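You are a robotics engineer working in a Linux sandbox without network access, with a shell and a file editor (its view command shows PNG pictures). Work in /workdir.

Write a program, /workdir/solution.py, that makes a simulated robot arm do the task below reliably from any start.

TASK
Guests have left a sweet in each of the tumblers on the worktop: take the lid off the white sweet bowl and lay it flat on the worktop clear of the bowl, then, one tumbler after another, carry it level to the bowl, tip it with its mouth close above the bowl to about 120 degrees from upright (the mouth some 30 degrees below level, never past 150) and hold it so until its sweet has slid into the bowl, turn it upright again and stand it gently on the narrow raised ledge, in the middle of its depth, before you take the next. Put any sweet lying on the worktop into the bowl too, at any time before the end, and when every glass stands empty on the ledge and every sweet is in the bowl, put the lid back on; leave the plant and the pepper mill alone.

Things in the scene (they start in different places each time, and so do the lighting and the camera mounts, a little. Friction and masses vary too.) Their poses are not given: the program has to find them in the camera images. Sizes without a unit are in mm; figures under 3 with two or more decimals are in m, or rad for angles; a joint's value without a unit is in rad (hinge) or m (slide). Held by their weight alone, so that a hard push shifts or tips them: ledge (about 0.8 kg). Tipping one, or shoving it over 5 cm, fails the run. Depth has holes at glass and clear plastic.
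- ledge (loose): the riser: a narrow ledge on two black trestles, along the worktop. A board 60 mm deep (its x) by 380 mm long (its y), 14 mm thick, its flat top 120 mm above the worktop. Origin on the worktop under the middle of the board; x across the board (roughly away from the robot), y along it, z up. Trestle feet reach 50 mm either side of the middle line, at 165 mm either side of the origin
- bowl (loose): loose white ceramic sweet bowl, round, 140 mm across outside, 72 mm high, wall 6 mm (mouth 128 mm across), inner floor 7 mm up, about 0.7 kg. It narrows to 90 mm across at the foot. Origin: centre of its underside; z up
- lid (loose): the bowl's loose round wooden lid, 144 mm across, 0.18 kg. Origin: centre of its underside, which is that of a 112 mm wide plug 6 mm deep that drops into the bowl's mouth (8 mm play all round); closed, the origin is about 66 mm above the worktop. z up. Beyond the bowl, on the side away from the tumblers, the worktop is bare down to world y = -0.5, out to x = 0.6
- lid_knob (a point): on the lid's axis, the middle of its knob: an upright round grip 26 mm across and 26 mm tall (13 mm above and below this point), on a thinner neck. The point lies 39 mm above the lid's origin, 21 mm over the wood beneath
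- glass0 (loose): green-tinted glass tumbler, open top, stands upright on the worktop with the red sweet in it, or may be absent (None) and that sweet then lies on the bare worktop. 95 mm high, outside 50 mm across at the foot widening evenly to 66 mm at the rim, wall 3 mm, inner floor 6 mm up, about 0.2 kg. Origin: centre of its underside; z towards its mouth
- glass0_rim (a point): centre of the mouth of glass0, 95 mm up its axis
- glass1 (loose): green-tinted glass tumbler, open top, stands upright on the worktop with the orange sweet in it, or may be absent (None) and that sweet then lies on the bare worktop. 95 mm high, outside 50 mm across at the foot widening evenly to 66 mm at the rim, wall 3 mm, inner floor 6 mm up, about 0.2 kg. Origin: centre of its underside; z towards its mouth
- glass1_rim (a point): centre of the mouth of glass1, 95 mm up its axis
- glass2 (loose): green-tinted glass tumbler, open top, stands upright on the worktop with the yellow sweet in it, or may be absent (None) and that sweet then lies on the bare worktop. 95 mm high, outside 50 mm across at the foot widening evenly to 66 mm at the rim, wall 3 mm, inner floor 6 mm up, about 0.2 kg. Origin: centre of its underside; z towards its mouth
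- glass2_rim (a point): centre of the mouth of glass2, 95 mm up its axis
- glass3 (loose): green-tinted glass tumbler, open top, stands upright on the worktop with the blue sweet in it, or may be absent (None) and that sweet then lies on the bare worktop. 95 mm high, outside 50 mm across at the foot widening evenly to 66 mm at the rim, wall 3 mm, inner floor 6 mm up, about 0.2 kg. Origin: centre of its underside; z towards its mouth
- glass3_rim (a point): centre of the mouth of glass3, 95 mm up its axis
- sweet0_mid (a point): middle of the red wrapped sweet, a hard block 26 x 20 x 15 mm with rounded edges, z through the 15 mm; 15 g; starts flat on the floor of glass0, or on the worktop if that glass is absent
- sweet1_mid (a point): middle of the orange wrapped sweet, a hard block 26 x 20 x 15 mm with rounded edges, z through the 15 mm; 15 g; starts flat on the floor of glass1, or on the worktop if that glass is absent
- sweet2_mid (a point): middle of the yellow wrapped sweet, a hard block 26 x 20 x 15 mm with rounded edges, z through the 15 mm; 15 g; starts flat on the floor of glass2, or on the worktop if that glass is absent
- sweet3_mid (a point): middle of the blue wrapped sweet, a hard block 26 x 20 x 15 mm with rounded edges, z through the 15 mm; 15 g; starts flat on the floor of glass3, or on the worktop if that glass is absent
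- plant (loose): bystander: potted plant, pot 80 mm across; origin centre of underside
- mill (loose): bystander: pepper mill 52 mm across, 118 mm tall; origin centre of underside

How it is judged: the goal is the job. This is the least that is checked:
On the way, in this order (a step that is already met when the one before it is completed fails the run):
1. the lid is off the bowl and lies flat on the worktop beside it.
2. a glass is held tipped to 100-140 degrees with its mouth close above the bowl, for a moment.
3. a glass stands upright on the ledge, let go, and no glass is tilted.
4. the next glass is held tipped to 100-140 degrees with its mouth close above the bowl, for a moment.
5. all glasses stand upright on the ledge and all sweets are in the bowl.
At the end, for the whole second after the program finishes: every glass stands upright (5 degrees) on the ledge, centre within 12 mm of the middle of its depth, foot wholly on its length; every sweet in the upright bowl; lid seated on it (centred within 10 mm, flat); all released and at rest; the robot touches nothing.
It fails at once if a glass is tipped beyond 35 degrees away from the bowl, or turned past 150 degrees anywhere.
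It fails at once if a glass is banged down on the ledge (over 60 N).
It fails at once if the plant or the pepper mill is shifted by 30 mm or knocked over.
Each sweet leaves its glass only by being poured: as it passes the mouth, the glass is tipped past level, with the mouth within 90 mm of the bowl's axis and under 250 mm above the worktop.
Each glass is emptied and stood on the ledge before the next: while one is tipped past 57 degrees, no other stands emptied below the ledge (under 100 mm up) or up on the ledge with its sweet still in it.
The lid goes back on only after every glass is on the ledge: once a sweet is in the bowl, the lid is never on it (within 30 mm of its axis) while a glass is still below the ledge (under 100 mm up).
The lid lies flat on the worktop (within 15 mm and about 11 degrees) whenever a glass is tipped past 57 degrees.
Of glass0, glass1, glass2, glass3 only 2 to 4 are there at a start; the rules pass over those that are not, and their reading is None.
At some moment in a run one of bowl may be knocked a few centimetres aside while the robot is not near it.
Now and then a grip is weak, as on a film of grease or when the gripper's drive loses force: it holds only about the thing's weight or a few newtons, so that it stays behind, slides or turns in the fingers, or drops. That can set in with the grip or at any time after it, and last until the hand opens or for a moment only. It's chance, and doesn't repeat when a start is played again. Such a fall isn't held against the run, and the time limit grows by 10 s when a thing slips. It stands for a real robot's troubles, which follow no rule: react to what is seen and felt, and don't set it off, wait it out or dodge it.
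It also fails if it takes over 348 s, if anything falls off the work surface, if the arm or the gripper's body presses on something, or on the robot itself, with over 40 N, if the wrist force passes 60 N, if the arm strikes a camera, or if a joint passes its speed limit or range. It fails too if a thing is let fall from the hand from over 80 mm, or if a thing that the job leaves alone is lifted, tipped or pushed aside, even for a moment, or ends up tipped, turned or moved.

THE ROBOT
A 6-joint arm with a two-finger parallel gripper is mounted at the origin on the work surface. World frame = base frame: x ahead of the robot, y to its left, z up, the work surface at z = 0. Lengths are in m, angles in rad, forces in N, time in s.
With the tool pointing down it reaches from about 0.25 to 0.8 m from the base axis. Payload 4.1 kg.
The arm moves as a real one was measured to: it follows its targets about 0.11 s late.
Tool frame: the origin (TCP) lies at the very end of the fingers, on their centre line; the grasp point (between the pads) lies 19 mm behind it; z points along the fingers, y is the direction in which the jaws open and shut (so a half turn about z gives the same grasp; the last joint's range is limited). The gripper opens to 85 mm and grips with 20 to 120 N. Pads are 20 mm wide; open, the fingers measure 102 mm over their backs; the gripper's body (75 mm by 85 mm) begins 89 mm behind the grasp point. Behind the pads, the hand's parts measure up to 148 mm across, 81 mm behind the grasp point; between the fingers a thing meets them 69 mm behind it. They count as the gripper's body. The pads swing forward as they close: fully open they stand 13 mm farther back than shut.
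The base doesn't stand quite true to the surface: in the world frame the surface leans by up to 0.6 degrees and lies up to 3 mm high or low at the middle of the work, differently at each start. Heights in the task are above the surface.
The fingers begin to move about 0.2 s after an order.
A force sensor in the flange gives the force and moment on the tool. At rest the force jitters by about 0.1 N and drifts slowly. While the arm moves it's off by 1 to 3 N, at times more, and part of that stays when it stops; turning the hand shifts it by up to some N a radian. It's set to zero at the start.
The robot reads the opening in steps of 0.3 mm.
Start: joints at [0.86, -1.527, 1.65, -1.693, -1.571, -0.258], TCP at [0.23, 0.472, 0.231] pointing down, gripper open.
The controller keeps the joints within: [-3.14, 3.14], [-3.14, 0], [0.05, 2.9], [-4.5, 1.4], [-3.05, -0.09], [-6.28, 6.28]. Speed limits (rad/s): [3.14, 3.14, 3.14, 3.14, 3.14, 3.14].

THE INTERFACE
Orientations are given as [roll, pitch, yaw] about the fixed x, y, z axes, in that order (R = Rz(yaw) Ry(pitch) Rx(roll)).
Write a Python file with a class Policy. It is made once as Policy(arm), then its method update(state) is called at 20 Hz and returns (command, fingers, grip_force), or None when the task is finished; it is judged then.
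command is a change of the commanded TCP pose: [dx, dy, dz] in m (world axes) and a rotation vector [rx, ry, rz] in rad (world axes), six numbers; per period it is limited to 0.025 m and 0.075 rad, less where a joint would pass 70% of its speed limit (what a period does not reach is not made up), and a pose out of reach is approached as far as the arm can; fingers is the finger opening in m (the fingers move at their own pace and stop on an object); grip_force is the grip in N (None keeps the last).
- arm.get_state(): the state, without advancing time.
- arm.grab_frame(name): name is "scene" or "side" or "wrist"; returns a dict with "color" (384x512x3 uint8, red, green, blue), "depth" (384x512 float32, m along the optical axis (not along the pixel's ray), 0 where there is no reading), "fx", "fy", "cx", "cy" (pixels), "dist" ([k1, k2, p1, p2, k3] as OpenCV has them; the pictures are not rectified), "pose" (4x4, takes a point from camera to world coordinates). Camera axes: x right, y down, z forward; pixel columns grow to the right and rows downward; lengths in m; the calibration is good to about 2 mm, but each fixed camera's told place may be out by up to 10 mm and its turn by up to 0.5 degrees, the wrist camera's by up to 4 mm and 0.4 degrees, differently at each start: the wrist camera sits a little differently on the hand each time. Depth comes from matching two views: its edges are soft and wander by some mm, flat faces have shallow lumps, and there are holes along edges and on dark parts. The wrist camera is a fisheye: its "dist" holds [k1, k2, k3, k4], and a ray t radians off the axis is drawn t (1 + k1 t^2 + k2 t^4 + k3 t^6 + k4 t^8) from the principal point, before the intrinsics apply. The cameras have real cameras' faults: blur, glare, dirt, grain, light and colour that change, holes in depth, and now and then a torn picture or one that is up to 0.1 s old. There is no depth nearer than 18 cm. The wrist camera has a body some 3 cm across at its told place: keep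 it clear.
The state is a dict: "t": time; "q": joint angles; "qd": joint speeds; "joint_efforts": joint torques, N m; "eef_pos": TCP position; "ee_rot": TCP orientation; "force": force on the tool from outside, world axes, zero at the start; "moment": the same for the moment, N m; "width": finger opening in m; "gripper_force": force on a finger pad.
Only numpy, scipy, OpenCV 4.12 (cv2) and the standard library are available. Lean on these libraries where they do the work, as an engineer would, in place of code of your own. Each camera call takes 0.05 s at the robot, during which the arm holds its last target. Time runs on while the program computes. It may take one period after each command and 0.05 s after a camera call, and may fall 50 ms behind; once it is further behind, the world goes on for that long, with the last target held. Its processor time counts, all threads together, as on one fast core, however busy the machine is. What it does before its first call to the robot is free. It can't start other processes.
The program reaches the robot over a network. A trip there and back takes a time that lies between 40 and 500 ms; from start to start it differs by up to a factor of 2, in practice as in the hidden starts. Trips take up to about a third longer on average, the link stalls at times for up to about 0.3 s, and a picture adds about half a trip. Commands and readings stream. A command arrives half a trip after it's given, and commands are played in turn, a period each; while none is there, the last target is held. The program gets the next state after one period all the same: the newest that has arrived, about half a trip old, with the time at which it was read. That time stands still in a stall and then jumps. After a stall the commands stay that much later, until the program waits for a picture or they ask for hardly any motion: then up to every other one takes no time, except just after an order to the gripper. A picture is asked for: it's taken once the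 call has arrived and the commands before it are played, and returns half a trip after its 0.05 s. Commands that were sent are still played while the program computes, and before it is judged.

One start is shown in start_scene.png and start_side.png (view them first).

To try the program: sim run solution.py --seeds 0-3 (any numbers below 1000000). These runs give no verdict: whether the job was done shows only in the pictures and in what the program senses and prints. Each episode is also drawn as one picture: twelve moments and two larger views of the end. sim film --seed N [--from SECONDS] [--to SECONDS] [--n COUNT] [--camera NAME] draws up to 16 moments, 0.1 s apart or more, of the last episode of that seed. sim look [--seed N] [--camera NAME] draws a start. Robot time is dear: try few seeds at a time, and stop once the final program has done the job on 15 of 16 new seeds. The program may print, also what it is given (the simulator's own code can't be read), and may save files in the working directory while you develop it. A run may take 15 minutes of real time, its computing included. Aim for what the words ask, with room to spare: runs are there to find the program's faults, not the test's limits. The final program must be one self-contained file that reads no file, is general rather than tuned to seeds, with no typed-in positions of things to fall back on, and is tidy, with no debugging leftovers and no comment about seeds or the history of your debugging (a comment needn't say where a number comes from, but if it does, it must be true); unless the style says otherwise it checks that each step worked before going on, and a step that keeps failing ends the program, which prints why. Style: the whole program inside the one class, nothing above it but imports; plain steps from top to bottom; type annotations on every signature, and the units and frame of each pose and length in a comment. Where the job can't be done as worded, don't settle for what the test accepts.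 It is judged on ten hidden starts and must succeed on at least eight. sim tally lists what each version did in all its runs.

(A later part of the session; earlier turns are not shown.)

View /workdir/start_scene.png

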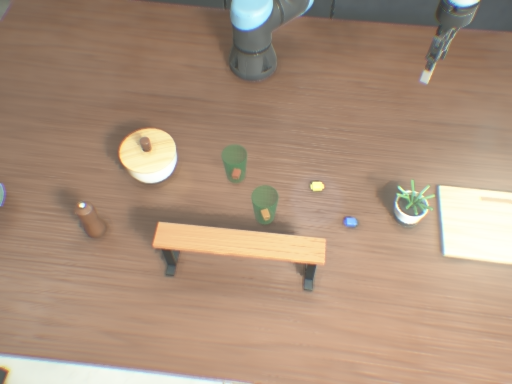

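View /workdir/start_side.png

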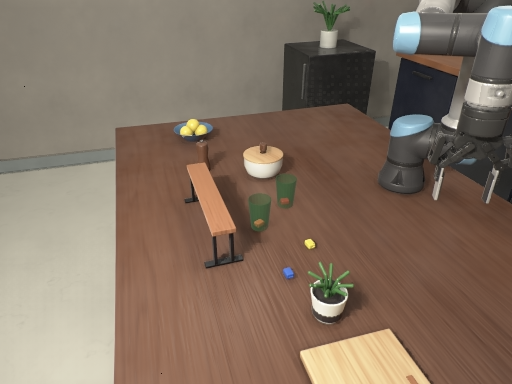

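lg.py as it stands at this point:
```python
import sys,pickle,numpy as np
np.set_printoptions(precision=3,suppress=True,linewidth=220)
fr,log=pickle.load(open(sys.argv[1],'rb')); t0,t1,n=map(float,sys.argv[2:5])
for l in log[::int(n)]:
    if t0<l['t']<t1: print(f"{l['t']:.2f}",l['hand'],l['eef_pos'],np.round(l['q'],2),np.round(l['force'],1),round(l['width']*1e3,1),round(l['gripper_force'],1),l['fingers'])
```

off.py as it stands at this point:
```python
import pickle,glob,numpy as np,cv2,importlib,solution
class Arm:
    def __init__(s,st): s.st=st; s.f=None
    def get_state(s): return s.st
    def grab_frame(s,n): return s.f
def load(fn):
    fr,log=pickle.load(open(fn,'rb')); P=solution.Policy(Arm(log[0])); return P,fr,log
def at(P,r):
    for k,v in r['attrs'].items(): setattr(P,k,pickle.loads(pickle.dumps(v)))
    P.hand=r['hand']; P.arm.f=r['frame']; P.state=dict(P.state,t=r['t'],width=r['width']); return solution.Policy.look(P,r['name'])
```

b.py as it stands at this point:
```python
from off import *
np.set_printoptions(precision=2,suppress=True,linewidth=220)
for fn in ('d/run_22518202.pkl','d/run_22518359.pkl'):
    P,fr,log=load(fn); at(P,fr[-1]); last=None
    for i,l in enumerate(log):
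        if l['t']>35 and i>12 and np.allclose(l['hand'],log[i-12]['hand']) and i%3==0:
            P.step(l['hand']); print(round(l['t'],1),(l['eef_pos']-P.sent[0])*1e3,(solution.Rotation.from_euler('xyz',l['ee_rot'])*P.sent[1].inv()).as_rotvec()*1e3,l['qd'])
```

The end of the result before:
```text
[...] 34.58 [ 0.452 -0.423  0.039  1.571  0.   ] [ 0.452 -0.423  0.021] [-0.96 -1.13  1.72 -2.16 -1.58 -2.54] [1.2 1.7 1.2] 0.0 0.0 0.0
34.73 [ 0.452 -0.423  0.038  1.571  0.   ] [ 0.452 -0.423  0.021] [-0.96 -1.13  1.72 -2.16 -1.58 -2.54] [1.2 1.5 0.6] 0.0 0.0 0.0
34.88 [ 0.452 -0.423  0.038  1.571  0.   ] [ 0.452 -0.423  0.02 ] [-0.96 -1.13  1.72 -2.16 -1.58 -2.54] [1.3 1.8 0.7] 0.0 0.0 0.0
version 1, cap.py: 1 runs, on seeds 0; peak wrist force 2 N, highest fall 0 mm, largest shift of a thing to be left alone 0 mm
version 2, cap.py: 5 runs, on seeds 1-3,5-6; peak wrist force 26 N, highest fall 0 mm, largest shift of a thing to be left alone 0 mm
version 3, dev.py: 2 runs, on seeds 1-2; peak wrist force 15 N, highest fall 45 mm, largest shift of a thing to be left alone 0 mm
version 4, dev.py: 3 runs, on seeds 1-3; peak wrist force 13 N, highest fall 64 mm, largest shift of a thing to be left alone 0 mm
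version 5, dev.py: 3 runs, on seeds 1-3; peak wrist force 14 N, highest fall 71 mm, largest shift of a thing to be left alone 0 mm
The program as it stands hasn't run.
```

```bash
cd /workdir; python3 lg.py d/run_22531359.pkl 26.3 28.8 1 | sed 's/\[[^]]*\]//; s/\[[^]]*\]\( \[[^]]*\]\) \(\[[^]]*\]\)/\2/' ; python3 lg.py d/run_22531359.pkl 27 28.8 3| cut -c1-70; rm d/run_2254*
```

```text
26.33  [2.4 1.9 0.1] 59.9 0.0 0.06
26.38  [ 1.9  1.9 -0.1] 59.9 0.0 0.06
26.43  [1.7 1.6 0.2] 59.9 0.0 0.0
26.48  [1.9 1.6 0.4] 59.9 0.0 0.0
26.53  [1.5 1.3 0. ] 59.9 0.0 0.0
26.58  [1.9 1.6 0.2] 59.9 0.0 0.0
26.63  [1.6 1.7 0.2] 59.9 0.0 0.0
26.68  [1.8 1.5 0.4] 59.9 0.0 0.0
26.73  [1.7 1.6 0.2] 59.9 0.0 0.0
26.78  [1.8 1.7 0.1] 59.4 0.0 0.0
26.83  [1.7 1.7 0. ] 52.9 0.0 0.0
26.88  [1.7 1.6 0.3] 46.5 0.0 0.0
26.93  [1.8 1.4 0.1] 37.8 0.0 0.0
26.98  [1.8 1.5 0.2] 30.3 0.0 0.0
27.03  [0.1 3.6 9.4] 23.6 36.8 0.0
27.07  [1.9 1.8 4.5] 23.6 36.1 0.0
27.13  [2.1 1.9 4.9] 23.6 36.1 0.0
27.18  [1.9 1.9 4.8] 23.6 36.1 0.0
27.23  [2.5 1.5 4.3] 23.6 36.1 0.0
27.28  [ 1.5  1.4 -0.7] 24.7 20.5 0.0
27.33  [2.1 1.4 1.4] 25.2 9.4 0.0
27.38  [2.  1.6 1.3] 25.2 9.4 0.0
27.43  [2.  1.6 1.4] 25.2 9.4 0.0
27.48  [2.2 1.7 1.4] 25.2 9.4 0.0
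27.52  [1.8 1.6 1.4] 25.2 9.4 0.0
27.57  [1.8 1.6 1.3] 25.2 9.4 0.0
27.63  [2.  1.8 1.5] 25.2 9.4 0.0
27.68  [1.8 1.6 1.5] 25.2 9.4 0.0
27.72  [2.1 1.7 1.3] 25.2 9.9 0.0
27.78  [2.  1.8 1.4] 25.2 10.2 0.0
27.82  [1.9 1.7 1.7] 25.2 10.2 0.0
27.88  [1.9 1.5 0.1] 25.2 10.2 0.0
27.93  [ 1.7  1.8 -0.8] 25.2 10.3 0.0
27.98  [ 1.6  1.9 -1.1] 25.2 10.3 0.0
28.03  [ 2.3  2.  -1.4] 25.2 10.3 0.0
28.07  [ 1.9  1.8 -1.4] 25.2 10.3 0.0
28.13  [ 1.8  2.3 -0.9] 24.9 10.3 0.0
28.18  [ 1.6  2.4 -1. ] 24.9 10.3 0.0
28.23  [ 2.   1.4 -1. ] 24.7 10.3 0.0
28.27  [ 1.3  1.2 -0.3] 24.7 10.3 0.0
28.33  [ 2.1  2.2 -1. ] 24.4 10.3 0.0
28.38  [ 1.9  1.9 -0.7] 24.4 10.3 0.0
28.43  [ 0.8  2.7 -1.1] 24.4 10.3 0.0
28.48  [1.7 4.7 0.4] 24.4 10.3 0.0
28.53  [ 1.3  3.1 -0. ] 24.2 10.0 0.0
28.58  [2.3 2.7 0.1] 16.2 0.0 0.0
28.62  [ 1.   2.9 -0.2] 8.0 0.0 0.0
28.68  [ 1.3  3.7 -0.2] 0.0 0.0 0.0
28.72  [1.6 3.1 0.3] 0.0 0.0 0.0
28.77  [2.5 3.  1.2] 0.0 0.0 0.0
27.07 [ 0.451 -0.213  0.111  1.571  0.   ] [ 0.452 -0.213  0.092] [-0.
27.23 [ 0.451 -0.213  0.111  1.571  0.   ] [ 0.452 -0.213  0.092] [-0.
27.38 [ 0.451 -0.213  0.111  1.571  0.   ] [ 0.452 -0.213  0.092] [-0.
27.52 [ 0.451 -0.213  0.111  1.571  0.   ] [ 0.452 -0.213  0.092] [-0.
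27.68 [ 0.451 -0.213  0.112  1.571  0.   ] [ 0.452 -0.213  0.092] [-0.
27.82 [ 0.451 -0.213  0.122  1.571  0.   ] [ 0.452 -0.213  0.092] [-0.
27.98 [ 0.451 -0.213  0.132  1.571  0.   ] [ 0.452 -0.213  0.093] [-0.
28.13 [ 0.451 -0.217  0.133  1.571  0.   ] [ 0.452 -0.213  0.103] [-0.
28.27 [ 0.451 -0.235  0.133  1.571  0.   ] [ 0.452 -0.213  0.112] [-0.
28.43 [ 0.451 -0.265  0.133  1.571  0.   ] [ 0.452 -0.218  0.114] [-0.
28.58 [ 0.451 -0.304  0.133  1.571  0.   ] [ 0.452 -0.236  0.114] [-0.
28.72 [ 0.451 -0.345  0.133  1.571  0.   ] [ 0.453 -0.263  0.114] [-0.
```

```bash
cd /workdir; cat > b.py <<'E'
from off import *
import time
np.set_printoptions(precision=1,suppress=True,linewidth=220)
def find(self,view,near,reach):
    heights=view.points[...,2]
    seen=self.plan_view(view,np.isfinite(heights),0.08); plan=self.plan_view(view,np.nan_to_num(heights),0.08)
    bump=self.disc_mean(plan,0.008)/(self.disc_mean(seen,0.008)+0.01)-self.disc_mean(plan,0.04)/(self.disc_mean(seen,0.04)+0.01)
    bump[~self.within(near,reach)]=0
    X,Y=(self.plan_view(view,np.nan_to_num(view.points[...,k]),0.08)/(seen+1e-6) for k in (0,1))
    pts=view.points.reshape(-1,3); pts=pts[np.hypot(*(pts[:,:2]-near).T)<reach+0.1]
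    for k in range(12):
        cell=np.unravel_index(bump.argmax(),bump.shape); b=bump.max(); bump[self.within(self.GRID[cell],0.025)]=0
        c=np.array([X[cell],Y[cell]])
        r=np.hypot(*(pts[:,:2]-c).T); ring=pts[(r>0.028)&(r<0.052)]
        if len(ring)<100: continue
        A=np.c_[ring[:,:2]-c,np.ones(len(ring))]; keep=np.ones(len(ring),bool)
        for _ in range(4):
            pl=np.linalg.lstsq(A[keep],ring[keep,2])[0]; e=abs(ring[:,2]-A@pl); keep=e<3*np.median(e)
        n=np.r_[-pl[:2],1]; n/=np.linalg.norm(n)
        up=(pts-[*c,pl[2]])@n; top=pts[(r<0.025)&(up>0.028)]
        if np.median(e)<0.003 and pl[2]>0.012 and len(top)>10 and up[r<0.025].max()<0.048:
            t=top.mean(0); o=t-n*((t-[*c,pl[2]])@n+0.018)
            return k,b*1e3,o*1e3,np.degrees(np.arccos(n[2])),np.median(e)*1e3,len(top)
for fn in sorted(glob.glob('old/run*')+glob.glob('d/run*')):
    P,fr,log=load(fn)
    for i,r in enumerate(fr[:11]):
        if r['name']=='side' or i==0: continue
        v=at(P,r); t=time.time(); a=find(P,v,P.bowl,0.3); t=time.time()-t
        try: h=P.find_lid(v,0.066 if a is None or a[2][2]>30 else 0)*1e3
        except RuntimeError: h=np.zeros(2)
        if a: print(i,r['name'],a[0],round(a[1]),a[2][:2]-h,np.array([a[2][2],a[3],a[4],a[5]]),round(t,2))
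        else: print(i,r['name'],None,h)
E
python3 b.py
```

```text
2 wrist None [0. 0.]
3 wrist None [0. 0.]
4 wrist None [ 458.8 -210.6]
5 wrist None [ 454.3 -212.6]
6 wrist None [ 450.8 -213. ]
7 wrist None [0. 0.]
1 wrist None [0. 0.]
2 wrist None [ 483.3 -171.3]
3 wrist None [ 470.7 -184.8]
4 wrist None [ 473.1 -189.5]
5 scene None [ 470.1 -181.6]
7 scene None [ 483.4 -182.1]
8 wrist None [ 470.9 -185.6]
9 wrist None [0. 0.]
10 wrist None [0. 0.]
1 wrist None [0. 0.]
2 wrist None [0. 0.]
3 wrist None [ 458.8 -210.6]
4 wrist None [ 454.1 -212.8]
5 scene None [ 464.8 -213.4]
7 scene None [ 460.7 -205.2]
8 wrist None [ 451.4 -212.4]
9 wrist None [0. 0.]
10 wrist None [0. 0.]
1 wrist None [0. 0.]
2 wrist None [0. 0.]
3 wrist None [ 432.4 -213.6]
4 wrist None [ 433.6 -211.2]
5 scene None [ 442.8 -207.8]
7 scene None [ 449. -207.]
8 wrist None [ 436.6 -212.8]
9 wrist 7 32 [ 0.5 -0.3] [ -1.    0.1   0.6 137. ] 0.06
10 scene None [0. 0.]
1 wrist None [0. 0.]
2 wrist None [ 482.7 -170.7]
3 wrist None [ 471.5 -184.5]
4 wrist None [ 472.8 -190. ]
5 scene None [ 470.7 -182.8]
7 scene None [ 483.1 -180.8]
8 wrist None [ 471.5 -185.1]
9 wrist 8 32 [ 0.3 -0.3] [ -1.5   0.1   0.7 129. ] 0.07
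10 scene None [0. 0.]
1 wrist None [0. 0.]
2 wrist None [0. 0.]
3 wrist None [ 458.8 -209.9]
4 wrist None [ 454.  -212.5]
5 scene None [ 463.5 -211.1]
7 scene None [ 462.3 -207.2]
8 wrist None [ 451.2 -212.6]
9 wrist 8 32 [0.2 0.5] [ -1.1   0.1   0.7 126. ] 0.06
10 scene None [0. 0.]
```

```bash
cd /workdir; python3 - <<'E'
s=open('b.py').read()
s=s.replace("    bump=self.disc_mean(plan,0.008)/(self.disc_mean(seen,0.008)+0.01)-self.disc_mean(plan,0.04)/(self.disc_mean(seen,0.04)+0.01)\n",
"""    plan=cv2.morphologyEx(plan,cv2.MORPH_CLOSE,np.ones((5,5)))
    bump=self.disc_mean(cv2.morphologyEx(plan,cv2.MORPH_TOPHAT,cv2.getStructuringElement(cv2.MORPH_ELLIPSE,(23,23))).clip(0,0.035),0.012)
""")
open('b.py','w').write(s)
E
python3 b.py
```

```text
2 wrist None [0. 0.]
3 wrist None [0. 0.]
4 wrist 4 31 [-1.9  0.2] [65.1  0.3  0.8 73. ] 0.06
5 wrist 4 34 [ 0.3 -0.6] [65.2  0.2  0.8 87. ] 0.06
6 wrist None [ 450.8 -213. ]
7 wrist None [0. 0.]
1 wrist None [0. 0.]
2 wrist 4 33 [-10.   -5.9] [64.6  0.6  0.9 45. ] 0.06
3 wrist 2 34 [-0.4  0.4] [64.1  0.1  0.8 85. ] 0.05
4 wrist 3 33 [ 0.9 -0.8] [64.3  0.   0.9 82. ] 0.06
5 scene None [ 470.1 -181.6]
7 scene None [ 483.4 -182.1]
8 wrist 3 33 [ 0.6 -0.2] [64.2  0.2  0.8 84. ] 0.06
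9 wrist None [0. 0.]
10 wrist None [0. 0.]
1 wrist None [0. 0.]
2 wrist None [0. 0.]
3 wrist 3 33 [-1.  -0.9] [65.1  0.2  0.8 83. ] 0.06
4 wrist 3 32 [ 0.8 -0.6] [65.3  0.3  0.8 75. ] 0.06
5 scene None [ 464.8 -213.4]
7 scene None [ 460.7 -205.2]
8 wrist None [ 451.4 -212.4]
9 wrist None [0. 0.]
10 wrist None [0. 0.]
1 wrist None [0. 0.]
2 wrist None [0. 0.]
3 wrist 3 34 [-1.1  0.1] [65.   0.1  0.9 82. ] 0.06
4 wrist 4 33 [ 1.  -0.2] [65.   0.1  0.9 78. ] 0.06
5 scene None [ 442.8 -207.8]
7 scene None [ 449. -207.]
8 wrist 8 33 [0.6 0.3] [ 65.2   0.2   0.7 128. ] 0.08
9 wrist 1 25 [ 0.5 -0.3] [ -1.    0.1   0.6 137. ] 0.05
10 scene None [0. 0.]
1 wrist None [0. 0.]
2 wrist 4 33 [-9.7 -7.2] [64.1  0.2  1.  48. ] 0.06
3 wrist 2 33 [-1.1  0.1] [64.3  0.   0.8 84. ] 0.06
4 wrist 3 33 [ 0.3 -0.3] [64.1  0.4  0.8 81. ] 0.06
5 scene None [ 470.7 -182.8]
7 scene None [ 483.1 -180.8]
8 wrist 6 33 [0.8 0. ] [ 64.2   0.1   0.6 137. ] 0.07
9 wrist 1 24 [ 0.1 -0.5] [ -1.4   0.2   0.7 129. ] 0.05
10 scene None [0. 0.]
1 wrist None [0. 0.]
2 wrist None [0. 0.]
3 wrist 3 34 [-1.2 -0.6] [64.8  0.2  0.8 89. ] 0.06
4 wrist 3 32 [-0.2 -0.2] [65.2  0.1  0.8 72. ] 0.06
5 scene None [ 463.5 -211.1]
7 scene None [ 462.3 -207.2]
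8 wrist 6 26 [1.  1.2] [ 65.2   0.2   0.6 106. ] 0.06
9 wrist 0 23 [-0.   0.6] [ -1.2   0.2   0.7 126. ] 0.04
10 scene None [0. 0.]
```

```bash
cd /workdir; cat > b.py <<'E'
from off import *
import time
np.set_printoptions(precision=1,suppress=True,linewidth=220)
def find(self,view,near,reach,lowest):
        x,y,z=np.nan_to_num(view.points).transpose(2,0,1)
        across=(x-self.ledge[0])*np.cos(self.ledge[2])+(y-self.ledge[1])*np.sin(self.ledge[2])
        raised=(z>lowest)&(z<0.13)&(np.hypot(x-near[0],y-near[1])<reach)&((abs(across)>0.04)|(z<0.1))
        heights=self.plan_view(view,z,0.05)
        slope=np.hypot(*np.gradient(cv2.GaussianBlur(heights,None,1.5),self.CELL))
        score=self.disc_mean(self.plan_view(view,raised,0.05)*(slope<0.9),0.06)
        ray=np.r_[self.peak(score),0.05]-view.pose[:3,3]
        top=np.median(heights[self.within(self.peak(score),0.05)])
        centre=view.pose[:3,3]+ray*(top-view.pose[2,3])/ray[2]
        points=view.points[raised]
        for _ in range(3):
            r=np.hypot(*(points[:,:2]-centre[:2]).T); ring=points[(r>0.025)&(r<0.055)]
            plane=self.flat(ring); n=np.r_[-plane[:2],1]/np.hypot(np.hypot(*plane[:2]),1)
            off=points[:,2]-points[:,:2]@plane[:2]-plane[2]
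            wood=points[(abs(off)<0.007)&(r<0.083)]
            m=cv2.moments(cv2.convexHull(np.float32(wood[:,:2]*1e3))); c=np.array([m['m10'],m['m01']])/m['m00']/1e3
            centre=np.r_[c,plane@[*c,1]]
        return score.max(),(centre-0.018*n)*1e3,np.degrees(np.arccos(n[2])),np.sqrt(m['m00']/n[2]/np.pi)
def flat(self,p):
    A=np.c_[p[:,:2],np.ones(len(p))]; keep=np.ones(len(p),bool)
    for _ in range(5):
        pl=np.linalg.lstsq(A[keep],p[keep,2])[0]; e=abs(p[:,2]-A@pl); keep=e<3*np.median(e)
    return pl
solution.Policy.flat=flat
for fn in sorted(glob.glob('old/run*')+glob.glob('d/run*')):
    P,fr,log=load(fn)
    for i,r in enumerate(fr[:11]):
        if r['name']=='side' or i<3: continue
        v=at(P,r); t=time.time()
        try: a=find(P,v,P.bowl,0.3,0.011 if r['name']=='wrist' else 0.06)
        except Exception as e: print(i,r['name'],e); continue
        t=time.time()-t
        try: h=P.find_lid(v,0.066 if a[1][2]>30 else 0)*1e3
        except RuntimeError: h=np.zeros(2)
        print(i,r['name'],round(a[0],2),a[1][:2]-h,np.array([a[1][2],a[2],a[3]]),round(t,2))
E
python3 b.py
```

```text
3 wrist 0.34 [ 492.5 -192.4] [57.3 25.5 37.2] 0.03
4 wrist 0.83 [ 0.1 -0.2] [65.1  0.2 69.8] 0.03
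5 wrist 0.81 [-0.3  0. ] [65.1  0.1 69.9] 0.03
6 wrist 0.8 [0.1 0.2] [65.1  0.1 70. ] 0.03
7 wrist 0.03 [ 642.8 -310.2] [ 4.8 19.4 26. ] 0.03
3 wrist 0.81 [ 0.  -0.3] [64.1  0.1 69.4] 0.03
4 wrist 0.78 [-0.1 -0. ] [64.2  0.  69.1] 0.03
5 scene 0.79 [-3.1 -2.6] [65.2  2.5 65.5] 0.02
7 scene 0.77 [-4.3 -2.5] [65.5  1.9 64.9] 0.02
8 wrist 0.87 [0.2 0.2] [64.2  0.2 69.2] 0.03
9 wrist 0.18 [ 446.9 -367.7] [-3.1  3.7 41.5] 0.03
10 wrist 0.0 [nan nan] [nan  0.  0.] 0.03
3 wrist 0.87 [-0.2  0.1] [65.1  0.2 69.3] 0.03
4 wrist 0.82 [-0.4  0.5] [65.2  0.4 70. ] 0.03
5 scene 0.76 [-5.1 -2.7] [64.8  0.9 67.1] 0.02
7 scene 0.8 [-4.4 -2.8] [64.2  1.  66.4] 0.02
8 wrist 0.87 [-0.1  0.1] [65.1  0.2 69.7] 0.03
9 wrist 0.06 [ 417.  -181.3] [17.  43.5 48.1] 0.03
10 wrist 0.0 [430.9  47.6] [30.2 24.6 20.4] 0.02
3 wrist 0.85 [ 0.3 -0.1] [65.   0.2 69.6] 0.03
4 wrist 0.85 [-0.1  0.2] [65.1  0.2 69.7] 0.03
5 scene 0.77 [-5.9 -3.6] [63.4  1.6 65.8] 0.02
7 scene 0.78 [-5.4 -3.6] [63.6  1.8 66. ] 0.02
8 wrist 0.81 [-0.1  0.4] [65.2  0.2 70.2] 0.03
9 wrist 0.8 [0.4 0.3] [-1.   0.1 70.5] 0.03
10 scene 0.03 [ 407.5 -233.1] [44.3  1.8 39.5] 0.02
3 wrist 0.86 [-0.4  0.4] [64.2  0.1 69.4] 0.03
4 wrist 0.85 [0.2 0.3] [64.1  0.3 69.4] 0.03
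5 scene 0.8 [-4.1 -2.9] [64.4  2.  65.5] 0.02
7 scene 0.74 [-5.  -3.1] [64.3  1.4 65.6] 0.02
8 wrist 0.71 [0.3 0.2] [64.2  0.  69.8] 0.03
9 wrist 0.79 [ 0.1 -0.1] [-1.5  0.  70. ] 0.03
10 scene 0.03 [ 435.4 -205.4] [45.1  0.4 39.1] 0.02
3 wrist 0.82 [-0.4 -0.3] [64.8  0.2 69.7] 0.03
4 wrist 0.8 [-0.3  0.1] [65.2  0.  70.1] 0.03
5 scene 0.78 [-6.3 -3.6] [64.1  2.1 67.8] 0.02
7 scene 0.8 [-6.2 -3.5] [63.6  1.7 66.3] 0.02
8 wrist 0.78 [-0.1 -0.2] [65.1  0.1 70. ] 0.03
9 wrist 0.79 [ 0.1 -0.3] [-1.2  0.1 70.3] 0.03
10 scene 0.04 [nan nan] [nan  0.  0.] 0.02
/workdir/b.py:20: RuntimeWarning: invalid value encountered in divide
  m=cv2.moments(cv2.convexHull(np.float32(wood[:,:2]*1e3))); c=np.array([m['m10'],m['m01']])/m['m00']/1e3
numpy/_core/fromnumeric.py:3860: RuntimeWarning: Mean of empty slice.
  return _methods._mean(a, axis=axis, dtype=dtype,
numpy/_core/_methods.py:144: RuntimeWarning: invalid value encountered in scalar divide
  ret = ret.dtype.type(ret / rcount)
```

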